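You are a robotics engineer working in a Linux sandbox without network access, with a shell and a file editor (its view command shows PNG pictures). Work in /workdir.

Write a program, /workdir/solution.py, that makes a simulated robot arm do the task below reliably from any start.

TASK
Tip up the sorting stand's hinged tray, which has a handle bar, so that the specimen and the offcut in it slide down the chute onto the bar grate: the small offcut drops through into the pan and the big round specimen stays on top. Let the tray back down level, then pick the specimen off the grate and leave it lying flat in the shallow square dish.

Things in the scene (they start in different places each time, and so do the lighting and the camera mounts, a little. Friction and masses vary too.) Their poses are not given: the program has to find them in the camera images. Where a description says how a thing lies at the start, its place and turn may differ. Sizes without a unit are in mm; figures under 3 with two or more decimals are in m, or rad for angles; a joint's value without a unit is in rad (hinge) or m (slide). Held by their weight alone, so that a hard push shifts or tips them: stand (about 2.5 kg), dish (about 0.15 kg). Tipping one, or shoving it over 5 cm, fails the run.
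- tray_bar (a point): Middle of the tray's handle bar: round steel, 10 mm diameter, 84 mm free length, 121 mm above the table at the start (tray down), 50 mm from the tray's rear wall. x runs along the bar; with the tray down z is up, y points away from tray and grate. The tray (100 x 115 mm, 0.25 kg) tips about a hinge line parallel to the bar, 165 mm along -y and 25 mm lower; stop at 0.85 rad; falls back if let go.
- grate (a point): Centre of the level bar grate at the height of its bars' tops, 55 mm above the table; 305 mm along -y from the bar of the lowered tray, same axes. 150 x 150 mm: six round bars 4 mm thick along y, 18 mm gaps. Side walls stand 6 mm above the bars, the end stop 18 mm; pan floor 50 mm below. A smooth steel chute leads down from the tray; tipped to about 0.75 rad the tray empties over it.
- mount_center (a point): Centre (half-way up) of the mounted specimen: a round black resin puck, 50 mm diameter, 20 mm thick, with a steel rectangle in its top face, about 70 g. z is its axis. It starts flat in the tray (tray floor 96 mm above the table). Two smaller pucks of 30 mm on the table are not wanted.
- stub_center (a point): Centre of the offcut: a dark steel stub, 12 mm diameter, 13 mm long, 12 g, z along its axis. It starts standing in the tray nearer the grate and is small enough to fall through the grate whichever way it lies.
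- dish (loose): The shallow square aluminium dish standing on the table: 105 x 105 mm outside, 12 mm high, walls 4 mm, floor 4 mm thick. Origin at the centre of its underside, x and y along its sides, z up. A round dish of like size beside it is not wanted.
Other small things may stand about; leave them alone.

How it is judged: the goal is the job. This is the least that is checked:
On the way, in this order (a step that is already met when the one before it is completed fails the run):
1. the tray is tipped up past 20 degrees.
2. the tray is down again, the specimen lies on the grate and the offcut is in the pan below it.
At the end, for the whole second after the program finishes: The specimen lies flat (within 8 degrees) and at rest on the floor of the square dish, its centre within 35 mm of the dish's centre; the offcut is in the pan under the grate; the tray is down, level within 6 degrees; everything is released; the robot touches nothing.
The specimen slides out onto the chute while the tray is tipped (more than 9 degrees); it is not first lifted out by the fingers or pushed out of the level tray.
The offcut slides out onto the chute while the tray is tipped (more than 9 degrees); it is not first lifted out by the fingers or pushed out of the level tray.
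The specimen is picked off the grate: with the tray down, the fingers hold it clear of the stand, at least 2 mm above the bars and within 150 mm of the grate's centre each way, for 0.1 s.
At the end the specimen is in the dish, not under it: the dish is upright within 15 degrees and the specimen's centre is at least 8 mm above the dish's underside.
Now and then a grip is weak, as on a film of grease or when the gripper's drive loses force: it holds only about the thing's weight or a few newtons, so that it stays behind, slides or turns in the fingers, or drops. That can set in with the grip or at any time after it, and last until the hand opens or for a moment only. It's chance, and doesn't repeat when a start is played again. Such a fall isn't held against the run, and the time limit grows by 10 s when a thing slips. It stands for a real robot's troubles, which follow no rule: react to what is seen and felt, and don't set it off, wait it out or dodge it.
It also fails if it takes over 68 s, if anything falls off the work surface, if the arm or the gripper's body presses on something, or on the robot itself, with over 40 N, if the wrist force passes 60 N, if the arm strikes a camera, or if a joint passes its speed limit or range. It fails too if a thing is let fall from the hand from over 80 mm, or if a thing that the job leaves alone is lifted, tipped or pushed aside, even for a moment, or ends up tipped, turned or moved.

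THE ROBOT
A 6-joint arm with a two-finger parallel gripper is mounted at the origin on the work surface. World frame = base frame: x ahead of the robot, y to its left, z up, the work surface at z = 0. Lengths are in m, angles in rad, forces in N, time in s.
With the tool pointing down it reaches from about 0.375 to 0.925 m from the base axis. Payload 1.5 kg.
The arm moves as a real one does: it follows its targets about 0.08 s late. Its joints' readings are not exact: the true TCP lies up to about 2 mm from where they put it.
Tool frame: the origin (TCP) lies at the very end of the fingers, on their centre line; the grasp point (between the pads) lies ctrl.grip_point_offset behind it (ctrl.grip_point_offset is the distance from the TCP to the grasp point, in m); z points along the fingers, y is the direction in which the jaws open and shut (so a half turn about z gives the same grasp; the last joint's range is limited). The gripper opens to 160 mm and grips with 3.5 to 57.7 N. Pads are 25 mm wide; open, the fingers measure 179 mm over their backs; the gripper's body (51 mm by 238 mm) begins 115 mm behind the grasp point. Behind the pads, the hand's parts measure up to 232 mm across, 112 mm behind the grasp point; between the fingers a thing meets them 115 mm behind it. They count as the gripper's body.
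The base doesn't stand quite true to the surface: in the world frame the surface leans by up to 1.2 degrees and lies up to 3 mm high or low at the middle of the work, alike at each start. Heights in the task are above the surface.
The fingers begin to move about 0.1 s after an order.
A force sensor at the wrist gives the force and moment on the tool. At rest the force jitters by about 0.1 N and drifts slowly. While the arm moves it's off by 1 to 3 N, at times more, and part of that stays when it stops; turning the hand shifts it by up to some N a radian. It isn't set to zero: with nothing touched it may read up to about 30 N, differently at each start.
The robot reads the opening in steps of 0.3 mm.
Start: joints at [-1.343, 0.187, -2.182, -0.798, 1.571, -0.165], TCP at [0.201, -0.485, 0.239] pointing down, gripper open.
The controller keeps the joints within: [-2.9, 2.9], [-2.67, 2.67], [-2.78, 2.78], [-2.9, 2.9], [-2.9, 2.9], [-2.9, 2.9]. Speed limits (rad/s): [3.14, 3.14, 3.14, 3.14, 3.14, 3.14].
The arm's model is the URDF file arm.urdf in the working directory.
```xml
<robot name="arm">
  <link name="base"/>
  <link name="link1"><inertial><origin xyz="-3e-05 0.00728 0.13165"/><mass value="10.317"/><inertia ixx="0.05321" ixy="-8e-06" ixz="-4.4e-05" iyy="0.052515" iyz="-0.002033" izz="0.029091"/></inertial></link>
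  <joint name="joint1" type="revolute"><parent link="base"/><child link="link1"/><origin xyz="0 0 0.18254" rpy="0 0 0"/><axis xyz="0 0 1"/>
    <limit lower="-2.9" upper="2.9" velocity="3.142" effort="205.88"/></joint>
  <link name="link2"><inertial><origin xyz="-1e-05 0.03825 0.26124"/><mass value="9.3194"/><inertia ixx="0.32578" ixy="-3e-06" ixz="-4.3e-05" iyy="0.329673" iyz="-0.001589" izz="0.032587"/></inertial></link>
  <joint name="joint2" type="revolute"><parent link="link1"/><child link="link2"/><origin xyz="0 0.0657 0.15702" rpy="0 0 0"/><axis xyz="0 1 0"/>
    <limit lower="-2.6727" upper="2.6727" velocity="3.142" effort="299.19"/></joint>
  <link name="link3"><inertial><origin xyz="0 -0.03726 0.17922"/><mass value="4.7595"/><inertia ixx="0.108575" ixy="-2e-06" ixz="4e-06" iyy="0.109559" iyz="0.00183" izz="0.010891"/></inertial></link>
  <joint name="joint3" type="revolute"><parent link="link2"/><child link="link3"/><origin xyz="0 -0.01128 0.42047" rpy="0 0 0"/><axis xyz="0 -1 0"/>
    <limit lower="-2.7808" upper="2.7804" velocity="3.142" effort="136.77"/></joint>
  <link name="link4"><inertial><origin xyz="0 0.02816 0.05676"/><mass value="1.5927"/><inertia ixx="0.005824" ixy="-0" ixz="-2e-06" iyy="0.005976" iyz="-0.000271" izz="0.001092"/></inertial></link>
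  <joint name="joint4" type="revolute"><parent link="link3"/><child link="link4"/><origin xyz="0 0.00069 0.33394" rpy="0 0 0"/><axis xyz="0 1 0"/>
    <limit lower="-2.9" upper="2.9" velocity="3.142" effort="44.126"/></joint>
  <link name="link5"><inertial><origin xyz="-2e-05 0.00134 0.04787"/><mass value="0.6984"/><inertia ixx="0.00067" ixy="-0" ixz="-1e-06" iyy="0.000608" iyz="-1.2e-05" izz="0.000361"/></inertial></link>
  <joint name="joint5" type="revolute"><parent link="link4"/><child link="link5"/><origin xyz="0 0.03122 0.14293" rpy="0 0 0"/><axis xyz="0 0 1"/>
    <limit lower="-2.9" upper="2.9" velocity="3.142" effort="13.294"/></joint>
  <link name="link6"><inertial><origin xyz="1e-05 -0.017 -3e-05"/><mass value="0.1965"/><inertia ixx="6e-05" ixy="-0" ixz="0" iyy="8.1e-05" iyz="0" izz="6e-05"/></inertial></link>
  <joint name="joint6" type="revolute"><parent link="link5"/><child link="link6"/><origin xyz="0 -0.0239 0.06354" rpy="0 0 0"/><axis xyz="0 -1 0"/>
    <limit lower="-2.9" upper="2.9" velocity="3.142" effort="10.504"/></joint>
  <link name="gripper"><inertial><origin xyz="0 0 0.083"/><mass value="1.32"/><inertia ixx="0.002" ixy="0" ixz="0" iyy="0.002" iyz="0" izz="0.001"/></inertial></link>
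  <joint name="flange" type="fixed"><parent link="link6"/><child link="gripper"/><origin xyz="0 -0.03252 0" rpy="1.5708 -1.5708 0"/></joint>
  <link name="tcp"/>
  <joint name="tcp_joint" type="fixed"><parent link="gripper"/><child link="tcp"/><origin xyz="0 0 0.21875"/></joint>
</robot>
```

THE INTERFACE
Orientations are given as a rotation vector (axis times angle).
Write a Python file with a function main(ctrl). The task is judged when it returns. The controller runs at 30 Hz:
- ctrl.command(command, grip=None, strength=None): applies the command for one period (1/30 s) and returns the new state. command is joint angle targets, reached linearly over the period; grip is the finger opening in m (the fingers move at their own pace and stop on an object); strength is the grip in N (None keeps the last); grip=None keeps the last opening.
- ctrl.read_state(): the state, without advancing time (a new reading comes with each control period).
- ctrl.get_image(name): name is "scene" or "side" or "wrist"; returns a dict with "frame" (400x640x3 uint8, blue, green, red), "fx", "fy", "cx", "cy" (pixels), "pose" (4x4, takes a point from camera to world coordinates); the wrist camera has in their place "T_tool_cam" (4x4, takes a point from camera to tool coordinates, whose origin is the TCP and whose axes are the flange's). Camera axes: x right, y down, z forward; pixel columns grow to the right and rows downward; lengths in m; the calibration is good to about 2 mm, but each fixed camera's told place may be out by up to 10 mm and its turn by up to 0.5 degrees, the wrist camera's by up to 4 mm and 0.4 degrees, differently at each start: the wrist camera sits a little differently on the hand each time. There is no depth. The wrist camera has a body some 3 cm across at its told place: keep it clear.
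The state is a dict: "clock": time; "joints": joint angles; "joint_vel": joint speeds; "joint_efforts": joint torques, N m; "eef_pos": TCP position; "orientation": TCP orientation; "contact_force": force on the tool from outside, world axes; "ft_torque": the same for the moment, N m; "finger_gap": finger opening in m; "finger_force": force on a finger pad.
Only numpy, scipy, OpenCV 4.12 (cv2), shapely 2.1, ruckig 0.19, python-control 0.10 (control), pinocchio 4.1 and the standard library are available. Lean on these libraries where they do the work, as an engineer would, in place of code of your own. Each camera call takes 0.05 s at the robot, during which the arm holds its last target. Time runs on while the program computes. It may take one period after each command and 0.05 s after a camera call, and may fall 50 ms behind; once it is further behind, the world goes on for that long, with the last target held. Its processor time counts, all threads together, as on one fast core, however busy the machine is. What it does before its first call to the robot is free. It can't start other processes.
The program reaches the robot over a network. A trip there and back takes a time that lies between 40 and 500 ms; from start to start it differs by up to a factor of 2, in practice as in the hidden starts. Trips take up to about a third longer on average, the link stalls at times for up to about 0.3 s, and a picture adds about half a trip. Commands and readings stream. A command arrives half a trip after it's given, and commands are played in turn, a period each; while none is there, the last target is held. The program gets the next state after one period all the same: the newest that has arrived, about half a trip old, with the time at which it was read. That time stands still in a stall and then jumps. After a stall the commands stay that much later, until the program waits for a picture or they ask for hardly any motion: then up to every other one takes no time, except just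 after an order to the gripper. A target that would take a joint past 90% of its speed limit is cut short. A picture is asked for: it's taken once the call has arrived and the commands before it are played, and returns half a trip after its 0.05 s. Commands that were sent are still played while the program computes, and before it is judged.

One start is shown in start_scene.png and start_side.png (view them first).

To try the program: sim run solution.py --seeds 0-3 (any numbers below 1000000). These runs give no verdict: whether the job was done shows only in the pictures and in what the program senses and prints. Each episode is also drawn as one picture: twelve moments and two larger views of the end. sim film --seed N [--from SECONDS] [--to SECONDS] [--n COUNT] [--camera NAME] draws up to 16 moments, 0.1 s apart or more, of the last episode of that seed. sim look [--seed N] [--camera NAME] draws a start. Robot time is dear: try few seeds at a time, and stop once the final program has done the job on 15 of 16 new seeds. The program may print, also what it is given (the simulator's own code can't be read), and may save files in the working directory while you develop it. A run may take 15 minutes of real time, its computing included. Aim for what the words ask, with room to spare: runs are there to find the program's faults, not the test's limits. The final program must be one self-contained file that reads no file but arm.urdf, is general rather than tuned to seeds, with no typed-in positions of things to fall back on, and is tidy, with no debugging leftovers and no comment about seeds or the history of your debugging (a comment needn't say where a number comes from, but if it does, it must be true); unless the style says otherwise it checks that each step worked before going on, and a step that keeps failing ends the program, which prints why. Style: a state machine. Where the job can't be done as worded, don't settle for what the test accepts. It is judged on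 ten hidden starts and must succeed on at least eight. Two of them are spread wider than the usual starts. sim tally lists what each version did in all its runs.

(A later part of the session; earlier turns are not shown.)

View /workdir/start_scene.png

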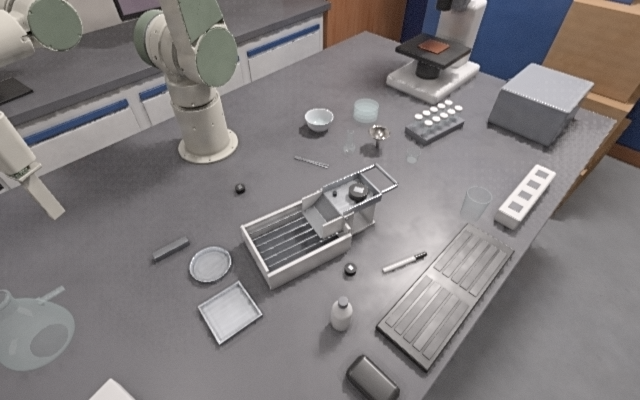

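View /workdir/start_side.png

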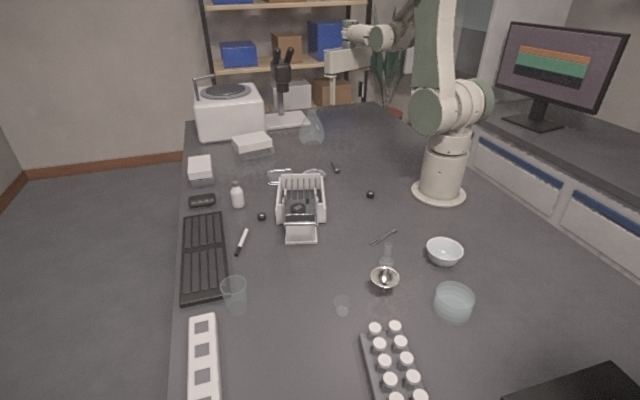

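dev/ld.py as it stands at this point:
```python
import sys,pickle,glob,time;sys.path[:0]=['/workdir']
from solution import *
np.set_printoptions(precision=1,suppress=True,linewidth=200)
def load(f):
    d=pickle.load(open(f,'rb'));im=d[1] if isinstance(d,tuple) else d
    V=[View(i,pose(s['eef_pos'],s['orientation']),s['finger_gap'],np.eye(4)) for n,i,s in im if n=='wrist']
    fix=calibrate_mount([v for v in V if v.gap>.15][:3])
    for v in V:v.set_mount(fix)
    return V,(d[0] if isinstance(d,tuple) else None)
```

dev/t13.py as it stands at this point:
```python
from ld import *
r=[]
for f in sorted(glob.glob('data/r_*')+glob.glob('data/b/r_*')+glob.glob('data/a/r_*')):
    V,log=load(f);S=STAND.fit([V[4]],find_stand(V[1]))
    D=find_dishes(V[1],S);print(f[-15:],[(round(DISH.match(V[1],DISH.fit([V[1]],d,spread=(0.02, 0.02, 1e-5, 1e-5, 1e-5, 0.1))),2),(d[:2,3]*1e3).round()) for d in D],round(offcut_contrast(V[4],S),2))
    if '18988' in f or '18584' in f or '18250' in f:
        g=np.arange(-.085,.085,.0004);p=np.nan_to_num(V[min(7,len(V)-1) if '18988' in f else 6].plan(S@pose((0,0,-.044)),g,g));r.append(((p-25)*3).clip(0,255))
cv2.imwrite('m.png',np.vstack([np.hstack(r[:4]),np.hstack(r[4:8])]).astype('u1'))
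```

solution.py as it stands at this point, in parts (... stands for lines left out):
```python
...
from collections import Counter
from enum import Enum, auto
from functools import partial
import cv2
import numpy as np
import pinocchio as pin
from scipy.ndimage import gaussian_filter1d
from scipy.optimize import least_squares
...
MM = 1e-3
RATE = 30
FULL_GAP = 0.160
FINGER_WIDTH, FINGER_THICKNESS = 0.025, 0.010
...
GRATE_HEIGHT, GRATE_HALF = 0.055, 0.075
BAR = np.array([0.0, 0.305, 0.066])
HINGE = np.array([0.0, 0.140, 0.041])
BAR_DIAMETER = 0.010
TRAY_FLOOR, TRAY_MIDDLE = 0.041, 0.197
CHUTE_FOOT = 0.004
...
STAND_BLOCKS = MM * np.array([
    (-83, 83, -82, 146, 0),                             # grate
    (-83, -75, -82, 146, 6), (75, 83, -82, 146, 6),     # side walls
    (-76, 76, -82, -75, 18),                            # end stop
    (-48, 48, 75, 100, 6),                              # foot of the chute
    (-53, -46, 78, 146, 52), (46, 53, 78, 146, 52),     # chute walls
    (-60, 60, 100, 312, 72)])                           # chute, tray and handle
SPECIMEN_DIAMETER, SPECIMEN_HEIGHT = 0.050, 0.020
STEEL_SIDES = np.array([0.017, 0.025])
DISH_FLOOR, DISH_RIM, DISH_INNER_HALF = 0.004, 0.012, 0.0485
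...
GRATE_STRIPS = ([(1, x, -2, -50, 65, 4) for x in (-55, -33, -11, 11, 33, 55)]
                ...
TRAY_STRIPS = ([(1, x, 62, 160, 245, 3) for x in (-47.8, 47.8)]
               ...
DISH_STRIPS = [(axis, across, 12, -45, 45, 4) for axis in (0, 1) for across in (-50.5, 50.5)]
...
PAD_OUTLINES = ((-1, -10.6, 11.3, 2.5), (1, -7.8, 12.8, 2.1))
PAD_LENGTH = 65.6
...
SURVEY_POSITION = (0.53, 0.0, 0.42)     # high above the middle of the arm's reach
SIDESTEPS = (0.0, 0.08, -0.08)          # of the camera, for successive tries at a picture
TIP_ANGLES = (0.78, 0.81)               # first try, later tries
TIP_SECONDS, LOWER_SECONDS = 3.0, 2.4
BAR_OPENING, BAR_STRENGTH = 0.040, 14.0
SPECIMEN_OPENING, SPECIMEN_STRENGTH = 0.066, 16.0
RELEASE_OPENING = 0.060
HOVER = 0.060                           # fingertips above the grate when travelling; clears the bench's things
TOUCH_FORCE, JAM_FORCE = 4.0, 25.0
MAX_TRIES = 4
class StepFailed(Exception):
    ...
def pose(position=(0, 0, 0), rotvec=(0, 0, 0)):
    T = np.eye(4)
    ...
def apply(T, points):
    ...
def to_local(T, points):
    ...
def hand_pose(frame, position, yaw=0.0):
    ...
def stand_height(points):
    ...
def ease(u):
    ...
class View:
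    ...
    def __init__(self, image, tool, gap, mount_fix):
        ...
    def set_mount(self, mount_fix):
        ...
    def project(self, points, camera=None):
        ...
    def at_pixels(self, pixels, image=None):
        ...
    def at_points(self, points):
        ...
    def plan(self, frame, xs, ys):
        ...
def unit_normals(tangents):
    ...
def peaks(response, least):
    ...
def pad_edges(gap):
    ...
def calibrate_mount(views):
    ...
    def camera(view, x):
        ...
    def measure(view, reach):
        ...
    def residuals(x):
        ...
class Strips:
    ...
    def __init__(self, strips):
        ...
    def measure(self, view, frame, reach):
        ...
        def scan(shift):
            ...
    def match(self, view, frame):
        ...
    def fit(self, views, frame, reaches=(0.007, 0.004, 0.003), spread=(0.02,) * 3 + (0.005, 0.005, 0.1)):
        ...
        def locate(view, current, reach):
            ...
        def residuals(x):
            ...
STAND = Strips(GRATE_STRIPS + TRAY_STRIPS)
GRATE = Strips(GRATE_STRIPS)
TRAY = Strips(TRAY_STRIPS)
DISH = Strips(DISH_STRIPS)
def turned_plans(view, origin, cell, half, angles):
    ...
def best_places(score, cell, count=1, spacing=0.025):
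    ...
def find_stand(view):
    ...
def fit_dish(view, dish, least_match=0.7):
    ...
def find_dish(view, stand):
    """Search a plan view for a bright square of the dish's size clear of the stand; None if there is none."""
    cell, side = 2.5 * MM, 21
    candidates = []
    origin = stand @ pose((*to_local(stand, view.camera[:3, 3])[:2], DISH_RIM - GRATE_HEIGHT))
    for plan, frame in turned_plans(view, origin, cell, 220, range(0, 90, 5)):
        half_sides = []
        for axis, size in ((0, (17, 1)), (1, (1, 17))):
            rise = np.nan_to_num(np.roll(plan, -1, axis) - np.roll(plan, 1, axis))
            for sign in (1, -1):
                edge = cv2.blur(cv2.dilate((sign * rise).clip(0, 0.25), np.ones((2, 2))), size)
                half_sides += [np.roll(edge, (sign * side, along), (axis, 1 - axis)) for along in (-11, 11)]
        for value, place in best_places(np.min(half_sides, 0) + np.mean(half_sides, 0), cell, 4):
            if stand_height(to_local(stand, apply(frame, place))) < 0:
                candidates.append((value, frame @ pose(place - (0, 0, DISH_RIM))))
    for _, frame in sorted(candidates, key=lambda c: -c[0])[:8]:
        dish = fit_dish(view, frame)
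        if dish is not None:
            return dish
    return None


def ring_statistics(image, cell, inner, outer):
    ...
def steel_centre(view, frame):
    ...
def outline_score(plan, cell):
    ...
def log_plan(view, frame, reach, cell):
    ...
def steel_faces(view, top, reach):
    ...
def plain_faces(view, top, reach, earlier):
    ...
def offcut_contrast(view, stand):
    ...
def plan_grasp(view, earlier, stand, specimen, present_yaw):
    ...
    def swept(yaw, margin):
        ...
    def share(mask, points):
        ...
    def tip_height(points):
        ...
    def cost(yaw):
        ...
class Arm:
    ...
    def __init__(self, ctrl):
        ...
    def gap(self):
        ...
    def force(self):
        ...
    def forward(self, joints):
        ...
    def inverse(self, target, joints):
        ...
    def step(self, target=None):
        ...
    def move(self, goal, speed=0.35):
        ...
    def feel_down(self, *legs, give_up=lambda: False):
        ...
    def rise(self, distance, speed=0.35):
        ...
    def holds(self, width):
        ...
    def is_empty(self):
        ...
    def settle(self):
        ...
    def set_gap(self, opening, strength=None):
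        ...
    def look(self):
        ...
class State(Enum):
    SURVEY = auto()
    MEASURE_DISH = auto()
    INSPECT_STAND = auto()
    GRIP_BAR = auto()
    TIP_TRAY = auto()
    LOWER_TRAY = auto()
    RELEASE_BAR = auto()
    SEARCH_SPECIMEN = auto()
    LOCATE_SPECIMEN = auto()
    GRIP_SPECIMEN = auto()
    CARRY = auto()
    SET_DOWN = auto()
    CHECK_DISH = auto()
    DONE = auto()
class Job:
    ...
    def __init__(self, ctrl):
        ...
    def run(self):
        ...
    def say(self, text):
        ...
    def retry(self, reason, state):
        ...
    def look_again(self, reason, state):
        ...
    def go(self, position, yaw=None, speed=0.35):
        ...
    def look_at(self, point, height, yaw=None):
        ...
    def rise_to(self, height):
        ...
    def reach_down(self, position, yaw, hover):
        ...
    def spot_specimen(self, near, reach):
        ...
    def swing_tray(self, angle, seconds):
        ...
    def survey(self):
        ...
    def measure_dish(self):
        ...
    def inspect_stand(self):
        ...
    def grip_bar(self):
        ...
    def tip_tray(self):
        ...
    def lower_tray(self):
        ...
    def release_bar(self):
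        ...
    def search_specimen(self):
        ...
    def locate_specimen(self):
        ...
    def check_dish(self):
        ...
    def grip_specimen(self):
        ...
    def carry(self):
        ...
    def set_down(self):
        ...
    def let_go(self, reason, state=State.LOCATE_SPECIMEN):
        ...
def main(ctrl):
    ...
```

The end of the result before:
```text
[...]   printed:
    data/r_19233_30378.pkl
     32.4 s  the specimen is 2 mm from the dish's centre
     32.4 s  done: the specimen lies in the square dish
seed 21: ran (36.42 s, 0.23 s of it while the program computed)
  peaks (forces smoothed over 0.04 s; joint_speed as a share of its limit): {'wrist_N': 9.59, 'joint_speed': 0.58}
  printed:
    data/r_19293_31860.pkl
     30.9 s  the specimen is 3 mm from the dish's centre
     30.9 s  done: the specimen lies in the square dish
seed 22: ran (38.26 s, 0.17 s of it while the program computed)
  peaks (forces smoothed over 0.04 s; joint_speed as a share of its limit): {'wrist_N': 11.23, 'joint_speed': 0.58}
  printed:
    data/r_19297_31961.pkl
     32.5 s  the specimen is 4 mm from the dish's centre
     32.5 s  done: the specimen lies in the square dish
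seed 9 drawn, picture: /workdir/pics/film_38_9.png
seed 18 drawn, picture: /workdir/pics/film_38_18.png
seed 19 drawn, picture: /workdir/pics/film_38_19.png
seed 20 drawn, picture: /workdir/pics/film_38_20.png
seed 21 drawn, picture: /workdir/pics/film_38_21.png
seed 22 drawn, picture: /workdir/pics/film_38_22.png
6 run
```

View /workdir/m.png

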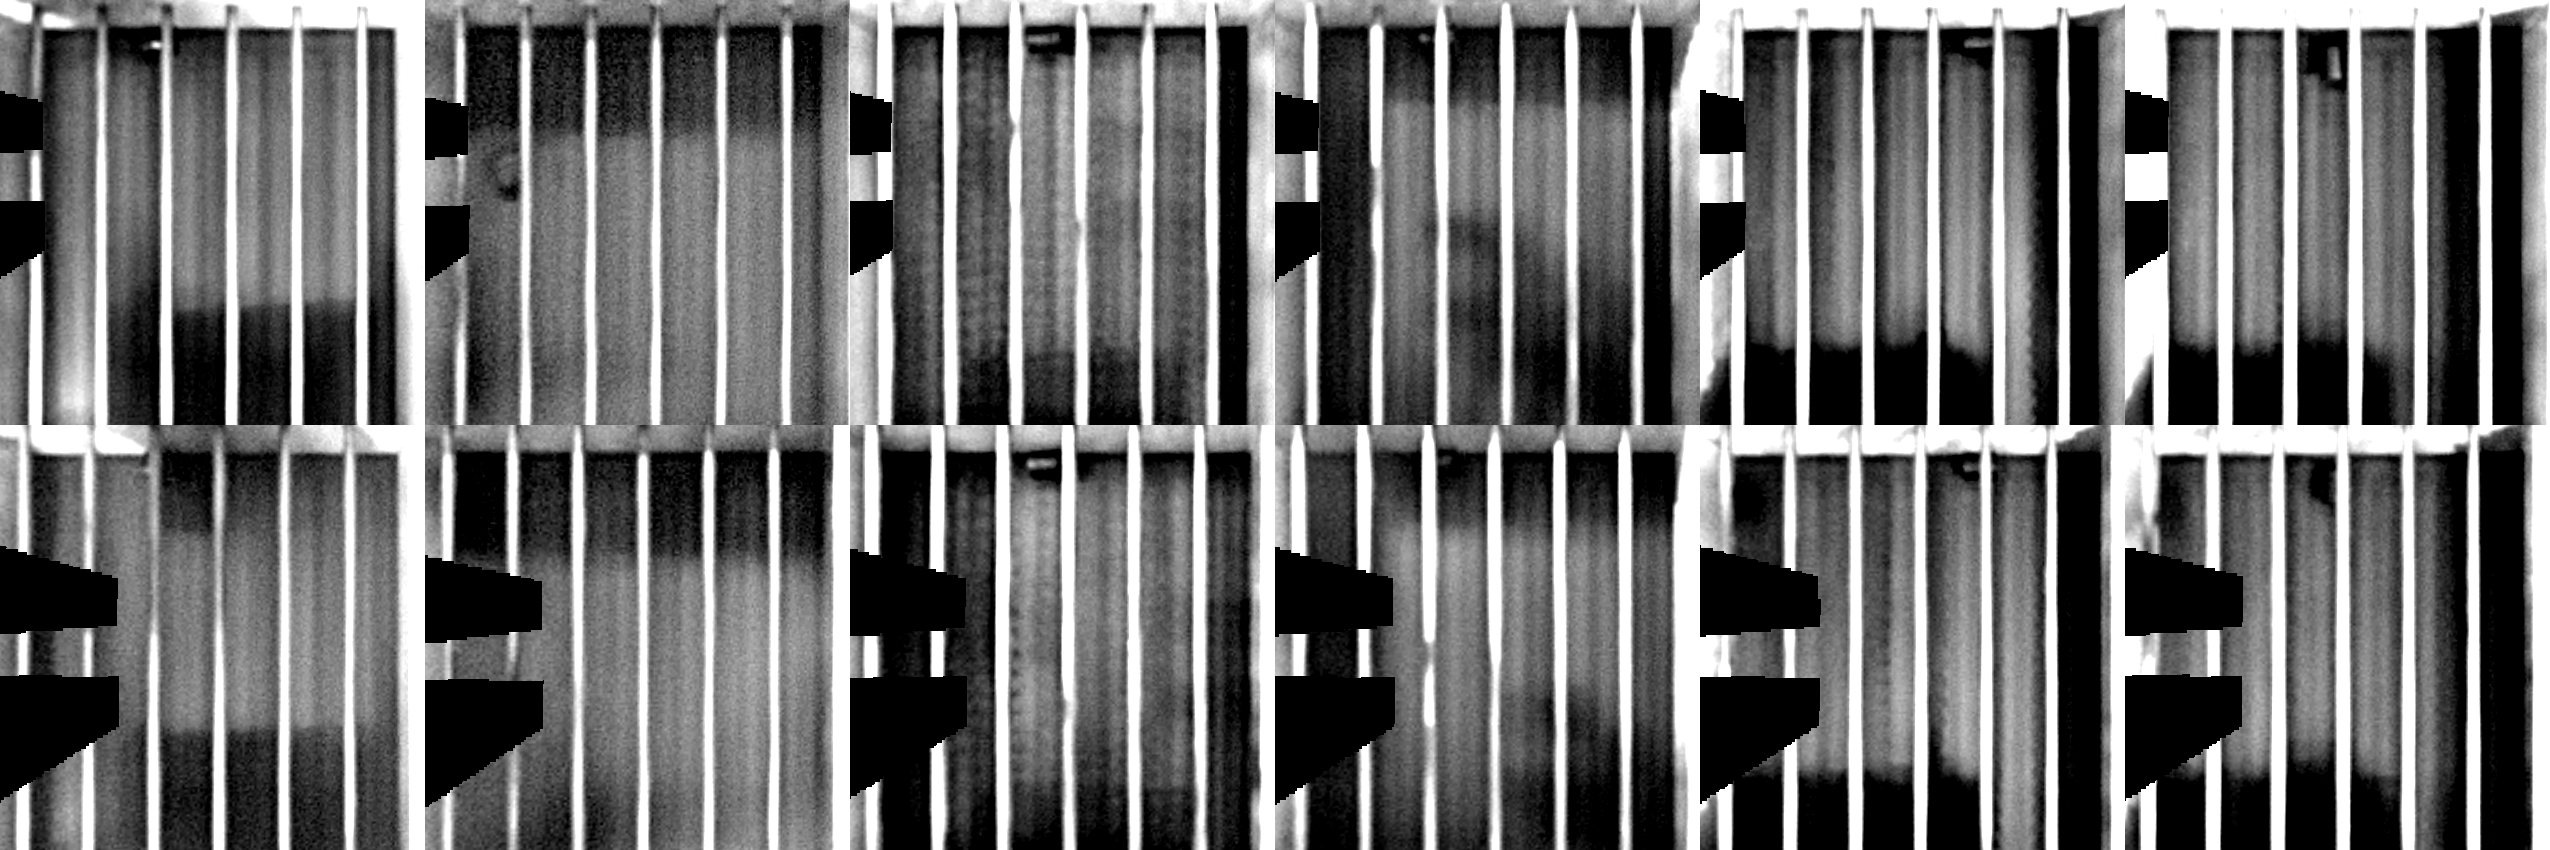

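```bash
cd /workdir; cat solution.py | sed -n 1,110p; echo ......; sed -n '/^# -* the arm/,$p' solution.py; awk 'length>110{print FILENAME":"FNR": "length}' solution.py; python -m pyflakes solution.py
```

```text
"""Tip the sorting tray, then move the specimen from the grate to the square dish.

All measuring is done with the wrist camera, whose mount is first calibrated on the finger pads.
Stand frame: origin at the grate's centre, x along the handle bar, y towards it, z up.
"""
from collections import Counter
from enum import Enum, auto
from functools import partial

import cv2
import numpy as np
import pinocchio as pin
from scipy.ndimage import gaussian_filter1d
from scipy.optimize import least_squares

cv2.setNumThreads(1)

MM = 1e-3
RATE = 30
FULL_GAP = 0.160
FINGER_WIDTH, FINGER_THICKNESS = 0.025, 0.010

# The stand, in its own frame.
GRATE_HEIGHT, GRATE_HALF = 0.055, 0.075
BAR = np.array([0.0, 0.305, 0.066])
HINGE = np.array([0.0, 0.140, 0.041])
BAR_DIAMETER = 0.010
TRAY_FLOOR, TRAY_MIDDLE = 0.041, 0.197
CHUTE_FOOT = 0.004

# Solid parts of the stand in mm: (x from, x to, y from, y to, top).
STAND_BLOCKS = MM * np.array([
    (-83, 83, -82, 146, 0),                             # grate
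    (-83, -75, -82, 146, 6), (75, 83, -82, 146, 6),     # side walls
    (-76, 76, -82, -75, 18),                            # end stop
    (-48, 48, 75, 100, 6),                              # foot of the chute
    (-53, -46, 78, 146, 52), (46, 53, 78, 146, 52),     # chute walls
    (-60, 60, 100, 312, 72)])                           # chute, tray and handle

SPECIMEN_DIAMETER, SPECIMEN_HEIGHT = 0.050, 0.020
STEEL_SIDES = np.array([0.017, 0.025])
DISH_FLOOR, DISH_RIM, DISH_INNER_HALF = 0.004, 0.012, 0.0485

# Bright strips of the stand in mm: (axis it runs along, place across, height, from, to, width).
GRATE_STRIPS = ([(1, x, -2, -50, 65, 4) for x in (-55, -33, -11, 11, 33, 55)]
                + [(1, x, 6, -65, 130, 8) for x in (-78.8, 78.8)]
                + [(0, -78, 17, -68, 68, 6)])
TRAY_STRIPS = ([(1, x, 62, 160, 245, 3) for x in (-47.8, 47.8)]
               + [(1, x, 66, 262, 295, 5) for x in (-45, 45)]
               + [(0, 252.8, 62, -40, 40, 3)])
DISH_STRIPS = [(axis, across, 12, -45, 45, 4) for axis in (0, 1) for across in (-50.5, 50.5)]

# Visible outline of the pads in the tool frame in mm: (side, far edge x, near edge x, thickness).
PAD_OUTLINES = ((-1, -10.6, 11.3, 2.5), (1, -7.8, 12.8, 2.1))
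PAD_LENGTH = 65.6

# How the job is done.
SURVEY_POSITION = (0.53, 0.0, 0.42)     # high above the middle of the arm's reach
SIDESTEPS = (0.0, 0.08, -0.08)          # of the camera, for successive tries at a picture
TIP_ANGLES = (0.78, 0.81)               # first try, later tries
TIP_SECONDS, LOWER_SECONDS = 3.0, 2.4
BAR_OPENING, BAR_STRENGTH = 0.040, 14.0
SPECIMEN_OPENING, SPECIMEN_STRENGTH = 0.066, 16.0
RELEASE_OPENING = 0.060
HOVER = 0.060                           # fingertips above the grate when travelling; clears the bench's things
TOUCH_FORCE, JAM_FORCE = 4.0, 25.0
MAX_TRIES = 4


class StepFailed(Exception):
    """A step did not work; the message says why."""


# ---------------------------------------------------------------- geometry

def pose(position=(0, 0, 0), rotvec=(0, 0, 0)):
    T = np.eye(4)
    T[:3, :3] = pin.exp3(np.asarray(rotvec, float))
    T[:3, 3] = position
    return T


def apply(T, points):
    return np.asarray(points) @ T[:3, :3].T + T[:3, 3]


def to_local(T, points):
    return (np.asarray(points) - T[:3, 3]) @ T[:3, :3]


def hand_pose(frame, position, yaw=0.0):
    """Tool pointing down `frame`'s z at `position` in it; the jaws shut along y turned by `yaw`."""
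    return frame @ pose(position, (0, 0, yaw)) @ pose(rotvec=(np.pi, 0, 0))


def stand_height(points):
    """Height of whatever part of the stand, or else the table, lies at each of `points`."""
    x, y = points[..., 0, None], points[..., 1, None]
    x0, x1, y0, y1, top = STAND_BLOCKS.T
    return np.where((x >= x0) & (x <= x1) & (y >= y0) & (y <= y1), top, -GRATE_HEIGHT).max(-1)


def ease(u):
    return u ** 3 * (10 - 15 * u + 6 * u * u)


# ---------------------------------------------------------------- pictures

class View:
    """One wrist picture in grey, with the parts hidden by the hand blanked out."""
......
# ---------------------------------------------------------------- the arm

class Arm:
    """Straight-line moves, gripping and looking on top of the joint controller."""

    def __init__(self, ctrl):
        self.ctrl = ctrl
        self.model = pin.buildModelFromUrdf("arm.urdf")
        self.data = self.model.createData()
        self.tcp = self.model.getFrameId("tcp")
        self.mount_fix = np.eye(4)
        self.calibration_views, self.calibrated = [], False
        self.state = ctrl.read_state()
        self.joints = np.array(self.state["joints"], float)
        self.target = self.forward(self.joints)
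        self.opening, self.strength = FULL_GAP, 20.0
        self.last_held_at = self.target[:3, 3]

    @property
    def gap(self):
        return self.state["finger_gap"]

    @property
    def force(self):
        return np.array(self.state["contact_force"])

    def forward(self, joints):
        pin.framesForwardKinematics(self.model, self.data, np.asarray(joints, float))
        return self.data.oMf[self.tcp].homogeneous.copy()

    def inverse(self, target, joints):
        joints = joints.copy()
        for _ in range(60):
            now = self.forward(joints)
            error = np.r_[target[:3, 3] - now[:3, 3], pin.log3(target[:3, :3] @ now[:3, :3].T)]
            if np.linalg.norm(error) < 1e-5:
                if np.all(np.abs(joints) < self.model.upperPositionLimit - 0.05):
                    return joints
                break
            jacobian = pin.computeFrameJacobian(self.model, self.data, joints, self.tcp,
                                                pin.LOCAL_WORLD_ALIGNED)
            step = np.linalg.solve(jacobian.T @ jacobian + 1e-6 * np.eye(6), jacobian.T @ error)
            joints += step * min(1.0, 0.3 / np.abs(step).max())
        raise StepFailed(f"the arm cannot reach {np.round(target[:3, 3], 3)}")

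    def step(self, target=None):
        """Spend one control period going to `target`, or holding still."""
        if target is not None:
            self.joints, self.target = self.inverse(target, self.joints), target
        self.state = self.ctrl.command(self.joints, grip=self.opening, strength=self.strength)
        if self.state["finger_force"] > 1.0:
            self.last_held_at = np.array(self.state["eef_pos"])

    def move(self, goal, speed=0.35):
        """Go smoothly and straight to `goal`, at a mean `speed` at most."""
        start = self.target
        shift = goal[:3, 3] - start[:3, 3]
        turn = pin.log3(start[:3, :3].T @ goal[:3, :3])
        swing = np.abs(self.inverse(goal, self.joints) - self.joints).max()
        length = np.linalg.norm(shift)
        count = int(RATE * max(length / speed, np.sqrt(length / 0.25), swing / 1.0, 0.2)) + 1
        for i in range(1, count + 1):
            u = ease(i / count)
            self.step(pose(shift * u) @ start @ pose(rotvec=turn * u))

    def feel_down(self, *legs, give_up=lambda: False):
        """Advance along the fingers by each (distance, speed) in turn; True if it ended on a touch."""
        self.settle()
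        unloaded = self.force
        for distance, speed in legs:
            count = max(1, round(distance / speed * RATE))
            for _ in range(count):
                self.step(self.target @ pose((0, 0, distance / count)))
                if (unloaded - self.force) @ self.target[:3, 2] > TOUCH_FORCE:
                    overshoot = -to_local(self.target, self.state["eef_pos"])[2]
                    self.move(self.target @ pose((0, 0, -overshoot)))
                    return True
                if give_up():
                    return False
        return False

    def rise(self, distance, speed=0.35):
        self.move(self.target @ pose((0, 0, -distance)), speed)

    def holds(self, width):
        return abs(self.gap - width) < 4 * MM

    def is_empty(self):
        return self.gap < 5 * MM

    def settle(self):
        """Wait until the readings show the arm at rest on its target."""
        quiet = 0
        for _ in range(2 * RATE):
            self.step()
            error = np.linalg.norm(self.state["eef_pos"] - self.target[:3, 3])
            quiet = quiet + 1 if np.abs(self.state["joint_vel"]).max() < 0.015 and error < 5 * MM else 0
            if quiet >= (1 if error < MM else 8):
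                return

    def set_gap(self, opening, strength=None):
        """Order an opening and wait until the fingers reach it or rest on something."""
        self.opening, self.strength = opening, strength or self.strength
        gaps = []
        for _ in range(3 * RATE):
            self.step()
            gaps.append(self.gap)
            blocked = (opening < self.gap and self.state["finger_force"] > 1.0
                       and len(gaps) > 5 and np.ptp(gaps[-5:]) < 0.5 * MM)
            if blocked or abs(self.gap - opening) < 1.0 * MM:
                return

    def look(self):
        """Take a wrist picture at rest; the first few with the hand open also calibrate the camera."""
        self.settle()
        if not self.holds(self.opening):
            self.set_gap(self.opening)
        image = self.ctrl.get_image("wrist")
        self.step()
        view = View(image, self.forward(self.state["joints"]), self.gap, self.mount_fix)
        if self.holds(FULL_GAP) and (len(self.calibration_views) < 3 or not self.calibrated):
            self.calibration_views.append(view)
            mount_fix = calibrate_mount(self.calibration_views)
            if mount_fix is not None:
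                self.mount_fix, self.calibrated = mount_fix, True
                view.set_mount(mount_fix)
        return view


# ---------------------------------------------------------------- the job

class State(Enum):
    SURVEY = auto()
    MEASURE_DISH = auto()
    INSPECT_STAND = auto()
    GRIP_BAR = auto()
    TIP_TRAY = auto()
    LOWER_TRAY = auto()
    RELEASE_BAR = auto()
    SEARCH_SPECIMEN = auto()
    LOCATE_SPECIMEN = auto()
    GRIP_SPECIMEN = auto()
    CARRY = auto()
    SET_DOWN = auto()
    CHECK_DISH = auto()
    DONE = auto()


class Job:
    """One method per state; each checks its result and returns the next state."""

    def __init__(self, ctrl):
        self.arm = Arm(ctrl)
        self.bar_depth = ctrl.grip_point_offset + 8 * MM
        self.failures = Counter()
        self.misses = 0         # pictures in a row that did not show what was looked for
        self.stand = self.dish = self.view = self.survey_view = None
        self.facing = 0.0       # hand's turn in the stand frame that has the camera away from the base
        self.yaw = 0.0          # hand's present turn in the stand frame
        self.tips = 0
        self.tray_angle = self.bar_give = 0.0
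        self.unloaded = None    # wrist force before the bar was gripped
        self.specimen = None    # centre of its underside in the stand frame
        self.tip_clearance = 0.0
        self.picked = False

    def run(self):
        state = State.SURVEY
        while state is not State.DONE:
            self.say(state.name)
            try:
                state = getattr(self, state.name.lower())()
            except StepFailed as failure:
                self.say(f"giving up in {state.name}: {failure}")
                self.arm.settle()
                return
        self.say("done: the specimen lies in the square dish")

    def say(self, text):
        print(f"{self.arm.state['clock']:5.1f} s  {text}")

    def retry(self, reason, state):
        self.failures[reason] += 1
        if self.failures[reason] >= MAX_TRIES:
            raise StepFailed(f"{reason}, {MAX_TRIES} times")
        self.say(f"{reason}: trying again")
        return state

    def look_again(self, reason, state):
        self.misses += 1
        return self.retry(reason, state)

    def go(self, position, yaw=None, speed=0.35):
        self.yaw = self.yaw if yaw is None else yaw
        self.arm.move(hand_pose(self.stand, position, self.yaw), speed)

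    def look_at(self, point, height, yaw=None):
        """Picture from `height` over the grate, with `point` (stand frame) clear of the open fingers.

        After a miss it is taken from one side or the other, which moves glare and shadows.
        """
        yaw = self.yaw if yaw is None else yaw
        offset = apply(pose(rotvec=(0, 0, yaw)), (-0.04, SIDESTEPS[self.misses % 3], 0))
        self.arm.opening = FULL_GAP
        self.go((*(point + offset)[:2], height), yaw)
        self.view = self.arm.look()
        return self.view

    def rise_to(self, height):
        self.go((*to_local(self.stand, self.arm.target[:3, 3])[:2], height))

    def reach_down(self, position, yaw, hover):
        """Bring the open fingers down around something. False if they land on it instead."""
        slow = 0.020
        self.go((*position[:2], hover), yaw)
        if hover > position[2] + slow + MM:
            self.go(position + (0, 0, slow))
        self.arm.set_gap(self.arm.opening)
        if self.arm.feel_down((min(slow, hover - position[2]), 0.03)):
            self.rise_to(hover)
            return False
        self.arm.settle()
        return True

    def spot_specimen(self, near, reach):
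        """The specimen's place, on the grate or beside the stand, in the last picture; or None."""
        for find in (steel_faces, partial(plain_faces, earlier=self.survey_view)):
            found = []
            for level in (0.0, DISH_FLOOR / 2 - GRATE_HEIGHT):
                for score, face in find(self.view, self.stand @ pose((*near[:2], level + SPECIMEN_HEIGHT)), reach):
                    place = to_local(self.stand, face) - (0, 0, SPECIMEN_HEIGHT)
                    if abs(stand_height(place) - level) < SPECIMEN_HEIGHT:
                        found.append((score, place))
            if found:
                return max(found, key=lambda f: f[0])[1]
        return None

    def swing_tray(self, angle, seconds):
        """Lead the bar along its arc, yielding to the pull towards or away from the hinge."""
        arm, start = self.arm, self.tray_angle
        radial = (BAR - HINGE) / np.linalg.norm(BAR - HINGE)
        count = round(seconds * RATE)
        for i in range(1, count + 1):
            self.tray_angle = start + (angle - start) * ease(i / count)
            tray = pose(HINGE, (self.tray_angle, 0, 0))
            load = (arm.force - self.unloaded) @ self.stand[:3, :3]
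            pull = load @ tray[:3, :3] @ radial
            excess = np.clip(pull - np.clip(pull, -1.5, 1.5), -4, 4)
            self.bar_give = np.clip(self.bar_give + excess * 1.5 * MM / RATE, -0.012, 0.012)
            bar = apply(tray, BAR - HINGE + self.bar_give * radial)
            arm.step(hand_pose(self.stand, bar - (0, 0, self.bar_depth), self.yaw))
            if arm.is_empty():
                return False
            landed = angle < start and self.tray_angle < 0.15 and load[2] > TOUCH_FORCE
            if landed or np.linalg.norm(load) > JAM_FORCE:
                break
        return True

    def survey(self):
        arm = self.arm
        arm.look()
        arm.opening = 0.005     # nearly shut, the fingers hide least of the table
        arm.move(hand_pose(np.eye(4), np.add(SURVEY_POSITION, (0, SIDESTEPS[self.misses % 3], 0))))
        view = self.survey_view = arm.look()
        self.stand = find_stand(view)
        if self.stand is None:
            return self.look_again("the stand was not found", State.SURVEY)
        self.facing = 0.0 if self.stand[:2, 0] @ self.stand[:2, 3] > 0 else np.pi
        self.dish = find_dish(view, self.stand)
        if self.dish is None:
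            return self.look_again("the square dish was not found", State.SURVEY)
        self.misses = 0
        return State.MEASURE_DISH

    def measure_dish(self):
        dish = fit_dish(self.look_at(to_local(self.stand, self.dish[:3, 3]), 0.17, self.facing), self.dish)
        if dish is None:
            return self.look_again("the square dish is not seen from close by", State.MEASURE_DISH)
        self.dish, self.misses = dish, 0
        return State.INSPECT_STAND

    def inspect_stand(self):
        view = self.look_at(HINGE, 0.15, self.facing)
        if not self.arm.calibrated:
            return self.look_again("the camera does not see the finger pads", State.INSPECT_STAND)
        stand = STAND.fit([view], self.stand)
        if GRATE.match(view, stand) < 0.75:
            stand = find_stand(view)
        if stand is None or TRAY.match(view, stand) < 0.4:
            return self.look_again("the stand is not seen with its tray down", State.INSPECT_STAND)
        self.stand = stand
        if self.tips == 0:
            self.misses = 0
            return State.GRIP_BAR
        if steel_faces(view, stand @ pose((0, TRAY_MIDDLE, TRAY_FLOOR + SPECIMEN_HEIGHT)), 0.04):
            return self.retry("the specimen is still in the tray", State.GRIP_BAR)
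        if offcut_contrast(view, stand) > 0.2:
            return self.look_again("the offcut is still in the tray or on the chute", State.GRIP_BAR)
        found = self.spot_specimen((0, 0), 0.07)
        self.specimen, self.misses = np.zeros(3) if found is None else found, 0
        return State.LOCATE_SPECIMEN

    def grip_bar(self):
        arm = self.arm
        arm.opening = BAR_OPENING
        if not self.reach_down(BAR - (0, 0, self.bar_depth), self.facing, BAR[2] + 0.03):
            return self.retry("the fingers landed on the handle", State.INSPECT_STAND)
        self.unloaded, self.tray_angle, self.bar_give = arm.force, 0.0, 0.0
        arm.set_gap(0.0, BAR_STRENGTH)
        if not arm.holds(BAR_DIAMETER):
            return self.retry("the bar is not between the fingers", State.RELEASE_BAR)
        return State.TIP_TRAY

    def tip_tray(self):
        held = self.swing_tray(TIP_ANGLES[self.tips > 0], TIP_SECONDS) and self.swing_tray(self.tray_angle, 0.8)
        if not held:
            return self.retry("the bar slipped out", State.RELEASE_BAR)
        if self.tray_angle < 0.6:
            return self.retry("the tray jammed", State.LOWER_TRAY)
        self.tips += 1
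        return State.LOWER_TRAY

    def lower_tray(self):
        if not self.swing_tray(0.0, LOWER_SECONDS):
            self.say("the bar slipped out on the way down")
        return State.RELEASE_BAR

    def release_bar(self):
        self.arm.set_gap(BAR_OPENING)
        if not self.arm.holds(BAR_OPENING):
            return self.retry("the fingers did not open", State.RELEASE_BAR)
        self.arm.rise(0.05)
        return State.INSPECT_STAND

    def search_specimen(self):
        height, reach = (0.18, 0.14) if self.misses == 0 else (0.30, 0.30)
        self.look_at(self.specimen, height)
        found = self.spot_specimen(self.specimen, reach)
        if found is None:
            return self.look_again("the specimen is not seen lying flat anywhere", State.SEARCH_SPECIMEN)
        self.specimen = found
        return State.LOCATE_SPECIMEN

    def locate_specimen(self):
        view = self.look_at(self.specimen, 0.10)
        if stand_height(self.specimen) >= 0:
            stand = GRATE.fit([view], self.stand, spread=(0.02,) * 3 + (1e-4, 1e-4, 0.1))
            if GRATE.match(view, stand) > 0.6:
                self.stand = stand
        found = self.spot_specimen(self.specimen, 0.06)
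        if found is None:
            return self.look_again("the specimen is not where it was expected", State.SEARCH_SPECIMEN)
        self.specimen = found
        if self.picked:
            return State.CHECK_DISH
        if np.abs(found[:2]).max() > GRATE_HALF:
            return self.look_again("the specimen is not on the grate", State.INSPECT_STAND)
        return State.GRIP_SPECIMEN

    def check_dish(self):
        """Done if the specimen is wholly inside the dish's walls, where it can only lie flat."""
        dish = fit_dish(self.view, self.dish, least_match=0.55)
        if dish is not None:
            self.dish = dish
        offset = to_local(self.dish, apply(self.stand, self.specimen))[:2]
        self.say(f"the specimen is {np.linalg.norm(offset) / MM:.0f} mm from the dish's centre")
        if np.abs(offset).max() < DISH_INNER_HALF - SPECIMEN_DIAMETER / 2 - 2 * MM:
            return State.DONE
        return self.retry("the specimen is not in the dish", State.GRIP_SPECIMEN)

    def grip_specimen(self):
        arm = self.arm
        yaw, height = plan_grasp(self.view, self.survey_view, self.stand, self.specimen, self.yaw - self.facing)
        self.tip_clearance = height - self.specimen[2]
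        arm.opening = SPECIMEN_OPENING
        if not self.reach_down(np.r_[self.specimen[:2], height], self.facing + yaw, HOVER):
            return self.retry("the fingers landed on something", State.LOCATE_SPECIMEN)
        arm.set_gap(0.0, SPECIMEN_STRENGTH)
        if not arm.holds(SPECIMEN_DIAMETER):
            self.misses += 1
            return self.let_go("the specimen is not between the fingers")
        self.misses = 0
        return State.CARRY

    def carry(self):
        arm = self.arm
        dish = to_local(self.stand, self.dish[:3, 3])
        path = np.linspace(self.specimen, dish, 60)
        below = max(stand_height(path + (x, y, 0)).max() for x in (-0.045, 0, 0.045) for y in (-0.045, 0, 0.045))
        height = max(HOVER, below + SPECIMEN_HEIGHT + 2 * MM)
        self.go((*self.specimen[:2], height), speed=0.06)
        arm.settle()
        if arm.is_empty():
            return self.let_go("the specimen stayed behind")
        self.picked = True
        self.go((*dish[:2], height), speed=0.2)
        arm.settle()
        if arm.is_empty():
            self.specimen = to_local(self.stand, arm.last_held_at)
            return self.let_go("the specimen dropped on the way", State.SEARCH_SPECIMEN)
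        self.specimen = dish + (0, 0, DISH_FLOOR)
        return State.SET_DOWN

    def set_down(self):
        arm = self.arm
        self.go(self.specimen + (0, 0, self.tip_clearance + 0.022), speed=0.15)
        touched = arm.feel_down((0.018, 0.025), (0.011, 0.008), give_up=arm.is_empty)
        if not touched:
            self.say("the specimen slipped out" if arm.is_empty() else "the dish's floor was not felt")
        arm.settle()
        arm.set_gap(RELEASE_OPENING)
        self.rise_to(HOVER)
        return State.LOCATE_SPECIMEN

    def let_go(self, reason, state=State.LOCATE_SPECIMEN):
        self.arm.set_gap(SPECIMEN_OPENING)
        self.rise_to(max(HOVER, to_local(self.stand, self.arm.target[:3, 3])[2]))
        return self.retry(reason, state)


def main(ctrl):
    Job(ctrl).run()
solution.py:65: 111
solution.py:391: 111
solution.py:684: 115
solution.py:769: 112
solution.py:827: 112
solution.py:843: 113
```

```bash
cd /workdir; python - <<'E'
s=open('solution.py').read()
def rep(a,b,n=1):
    global s
    assert s.count(a)==n,(a,s.count(a))
    s=s.replace(a,b)
rep("# fingertips above the grate when travelling; clears the bench's things","# fingertips above the grate when travelling")
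rep('''                for score, face in find(self.view, self.stand @ pose((*near[:2], level + SPECIMEN_HEIGHT)), reach):
''','''                top = self.stand @ pose((*near[:2], level + SPECIMEN_HEIGHT))
                for score, face in find(self.view, top, reach):
''')
rep('''        held = self.swing_tray(TIP_ANGLES[self.tips > 0], TIP_SECONDS) and self.swing_tray(self.tray_angle, 0.8)
''','''        held = (self.swing_tray(TIP_ANGLES[self.tips > 0], TIP_SECONDS)
                and self.swing_tray(self.tray_angle, EMPTY_SECONDS))
''')
rep("TIP_SECONDS, LOWER_SECONDS = 3.0, 2.4","TIP_SECONDS, EMPTY_SECONDS, LOWER_SECONDS = 3.0, 0.8, 2.4")
rep("self.stand, self.specimen, self.yaw - self.facing)","self.stand, self.specimen,\n                                 self.yaw - self.facing)")
rep('''        below = max(stand_height(path + (x, y, 0)).max() for x in (-0.045, 0, 0.045) for y in (-0.045, 0, 0.045))
''','''        sides = (-0.045, 0, 0.045)
        below = max(stand_height(path + (x, y, 0)).max() for x in sides for y in sides)
''')
rep('''    """Search a plan view for a bright square of the dish's size clear of the stand; None if there is none."""''','''    """Search a plan view for a bright square of the dish's size clear of the stand; None if absent."""''')
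rep("        arm.look()\n        arm.opening = 0.005","        arm.look()              # for the camera's calibration\n        arm.opening = 0.005")
rep("(0.018, 0.025), (0.011, 0.008)","(0.018, 0.018), (0.011, 0.008)")
rep('''    def rise(self, distance, speed=0.35):
        self.move(self.target @ pose((0, 0, -distance)), speed)
''','''    def rise(self, distance):
        self.move(self.target @ pose((0, 0, -distance)))
''')
rep('''                    overshoot = -to_local(self.target, self.state["eef_pos"])[2]
                    self.move(self.target @ pose((0, 0, -overshoot)))
''','''                    self.rise(-to_local(self.target, self.state["eef_pos"])[2])     # undo the overshoot
''')
rep('''the first few with the hand open''','''the first few with the hand open''')
rep('''"""Bring the open fingers down around something. False if they land on it instead."""''','''"""Bring the open fingers down around something. False if they land on it instead."""''')
rep('''yielding to the pull towards or away from the hinge."""''','''yielding to any pull along the radius. False if it slips out."""''')
open('solution.py','w').write(s)
E
awk 'length>110{print FILENAME":"FNR": "length}' solution.py; wc -l solution.py
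cat > dev/t14.py <<'E'
from ld import *
for f in sorted(glob.glob('data/r_*.pkl')+glob.glob('data/b/r_*')):
    V,log=load(f);S0=find_stand(V[1]);S1=STAND.fit([V[3]],S0);S=STAND.fit([V[4]],S1);S2=GRATE.fit([V[5]],S)
    sf=steel_faces(V[5],S2@pose((0,0,.02)),.07)
    print(f[-15:],np.round([GRATE.match(V[1],S0),TRAY.match(V[1],S0),GRATE.match(V[3],S1),TRAY.match(V[3],S1),GRATE.match(V[4],S),TRAY.match(V[4],S),GRATE.match(V[5],S2)],2).tolist(),[(round(a,2),(to_local(S2,p)[:2]*1e3).round().tolist()) for a,p in sf])
E
python dev/t14.py
```

```text
solution.py:391: 111
879 solution.py
17871_12041.pkl [1.0, 0.98, 1.0, 0.98, 0.94, 0.98, 0.94] [(0.47, [-0.0, -6.0])]
17872_12040.pkl [1.0, 1.0, 1.0, 0.98, 0.92, 1.0, 0.92] [(0.26, [2.0, -14.0])]
17872_12043.pkl [1.0, 1.0, 1.0, 1.0, 0.94, 1.0, 0.94] [(0.62, [17.0, -17.0])]
17872_12048.pkl [1.0, 1.0, 1.0, 1.0, 0.91, 1.0, 0.93] [(0.52, [-3.0, -14.0])]
18043_15843.pkl [1.0, 1.0, 0.75, 0.0, 1.0, 1.0, 1.0] []
18044_15842.pkl [1.0, 0.98, 1.0, 0.98, 1.0, 1.0, 0.96] [(0.6, [11.0, -37.0])]
18250_18172.pkl [1.0, 1.0, 1.0, 0.98, 0.93, 0.98, 0.92] [(0.66, [-10.0, -22.0])]
18250_18173.pkl [1.0, 0.98, 1.0, 1.0, 0.93, 1.0, 0.94] [(0.54, [0.0, -25.0])]
18463_20265.pkl [1.0, 0.93, 1.0, 0.98, 0.92, 0.98, 0.93] [(0.64, [-1.0, -13.0])]
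18463_20267.pkl [1.0, 1.0, 1.0, 1.0, 0.94, 1.0, 0.93] [(0.61, [-12.0, -35.0])]
18464_20269.pkl [1.0, 0.88, 1.0, 0.98, 0.92, 0.98, 0.93] [(0.51, [1.0, -16.0])]
18584_23589.pkl [1.0, 1.0, 1.0, 1.0, 0.92, 1.0, 0.92] [(0.57, [-0.0, -21.0])]
18584_23591.pkl [1.0, 1.0, 1.0, 1.0, 0.97, 0.98, 0.95] [(0.34, [-6.0, -50.0])]
18585_23590.pkl [1.0, 0.98, 1.0, 0.98, 0.96, 0.98, 0.96] [(0.3, [0.0, -43.0])]
18988_26814.pkl [1.0, 0.93, 1.0, 0.98, 0.92, 0.98, 0.93] [(0.63, [-1.0, -12.0])]
18988_26815.pkl [1.0, 1.0, 1.0, 1.0, 0.94, 0.98, 0.93] [(0.6, [-12.0, -34.0])]
18988_26820.pkl [1.0, 0.88, 1.0, 0.98, 0.92, 0.98, 0.93] [(0.51, [1.0, -16.0])]
18988_26821.pkl [1.0, 0.98, 1.0, 0.98, 0.96, 0.98, 0.95] [(0.33, [0.0, -43.0])]
19233_30374.pkl [1.0, 1.0, 1.0, 1.0, 0.93, 1.0, 0.93] [(0.37, [4.0, -34.0])]
19233_30375.pkl [1.0, 0.91, 1.0, 1.0, 0.92, 0.96, 0.93] [(0.45, [-3.0, -13.0])]
19233_30376.pkl [1.0, 0.98, 1.0, 1.0, 0.96, 1.0, 0.94] [(0.52, [16.0, -36.0])]
19233_30378.pkl [1.0, 1.0, 1.0, 0.98, 0.98, 0.98, 0.95] [(0.65, [1.0, -49.0])]
19293_31860.pkl [1.0, 1.0, 1.0, 1.0, 0.96, 1.0, 0.94] [(0.5, [0.0, -35.0])]
19297_31961.pkl [1.0, 1.0, 1.0, 1.0, 0.95, 1.0, 0.95] [(0.59, [0.0, -39.0])]
```

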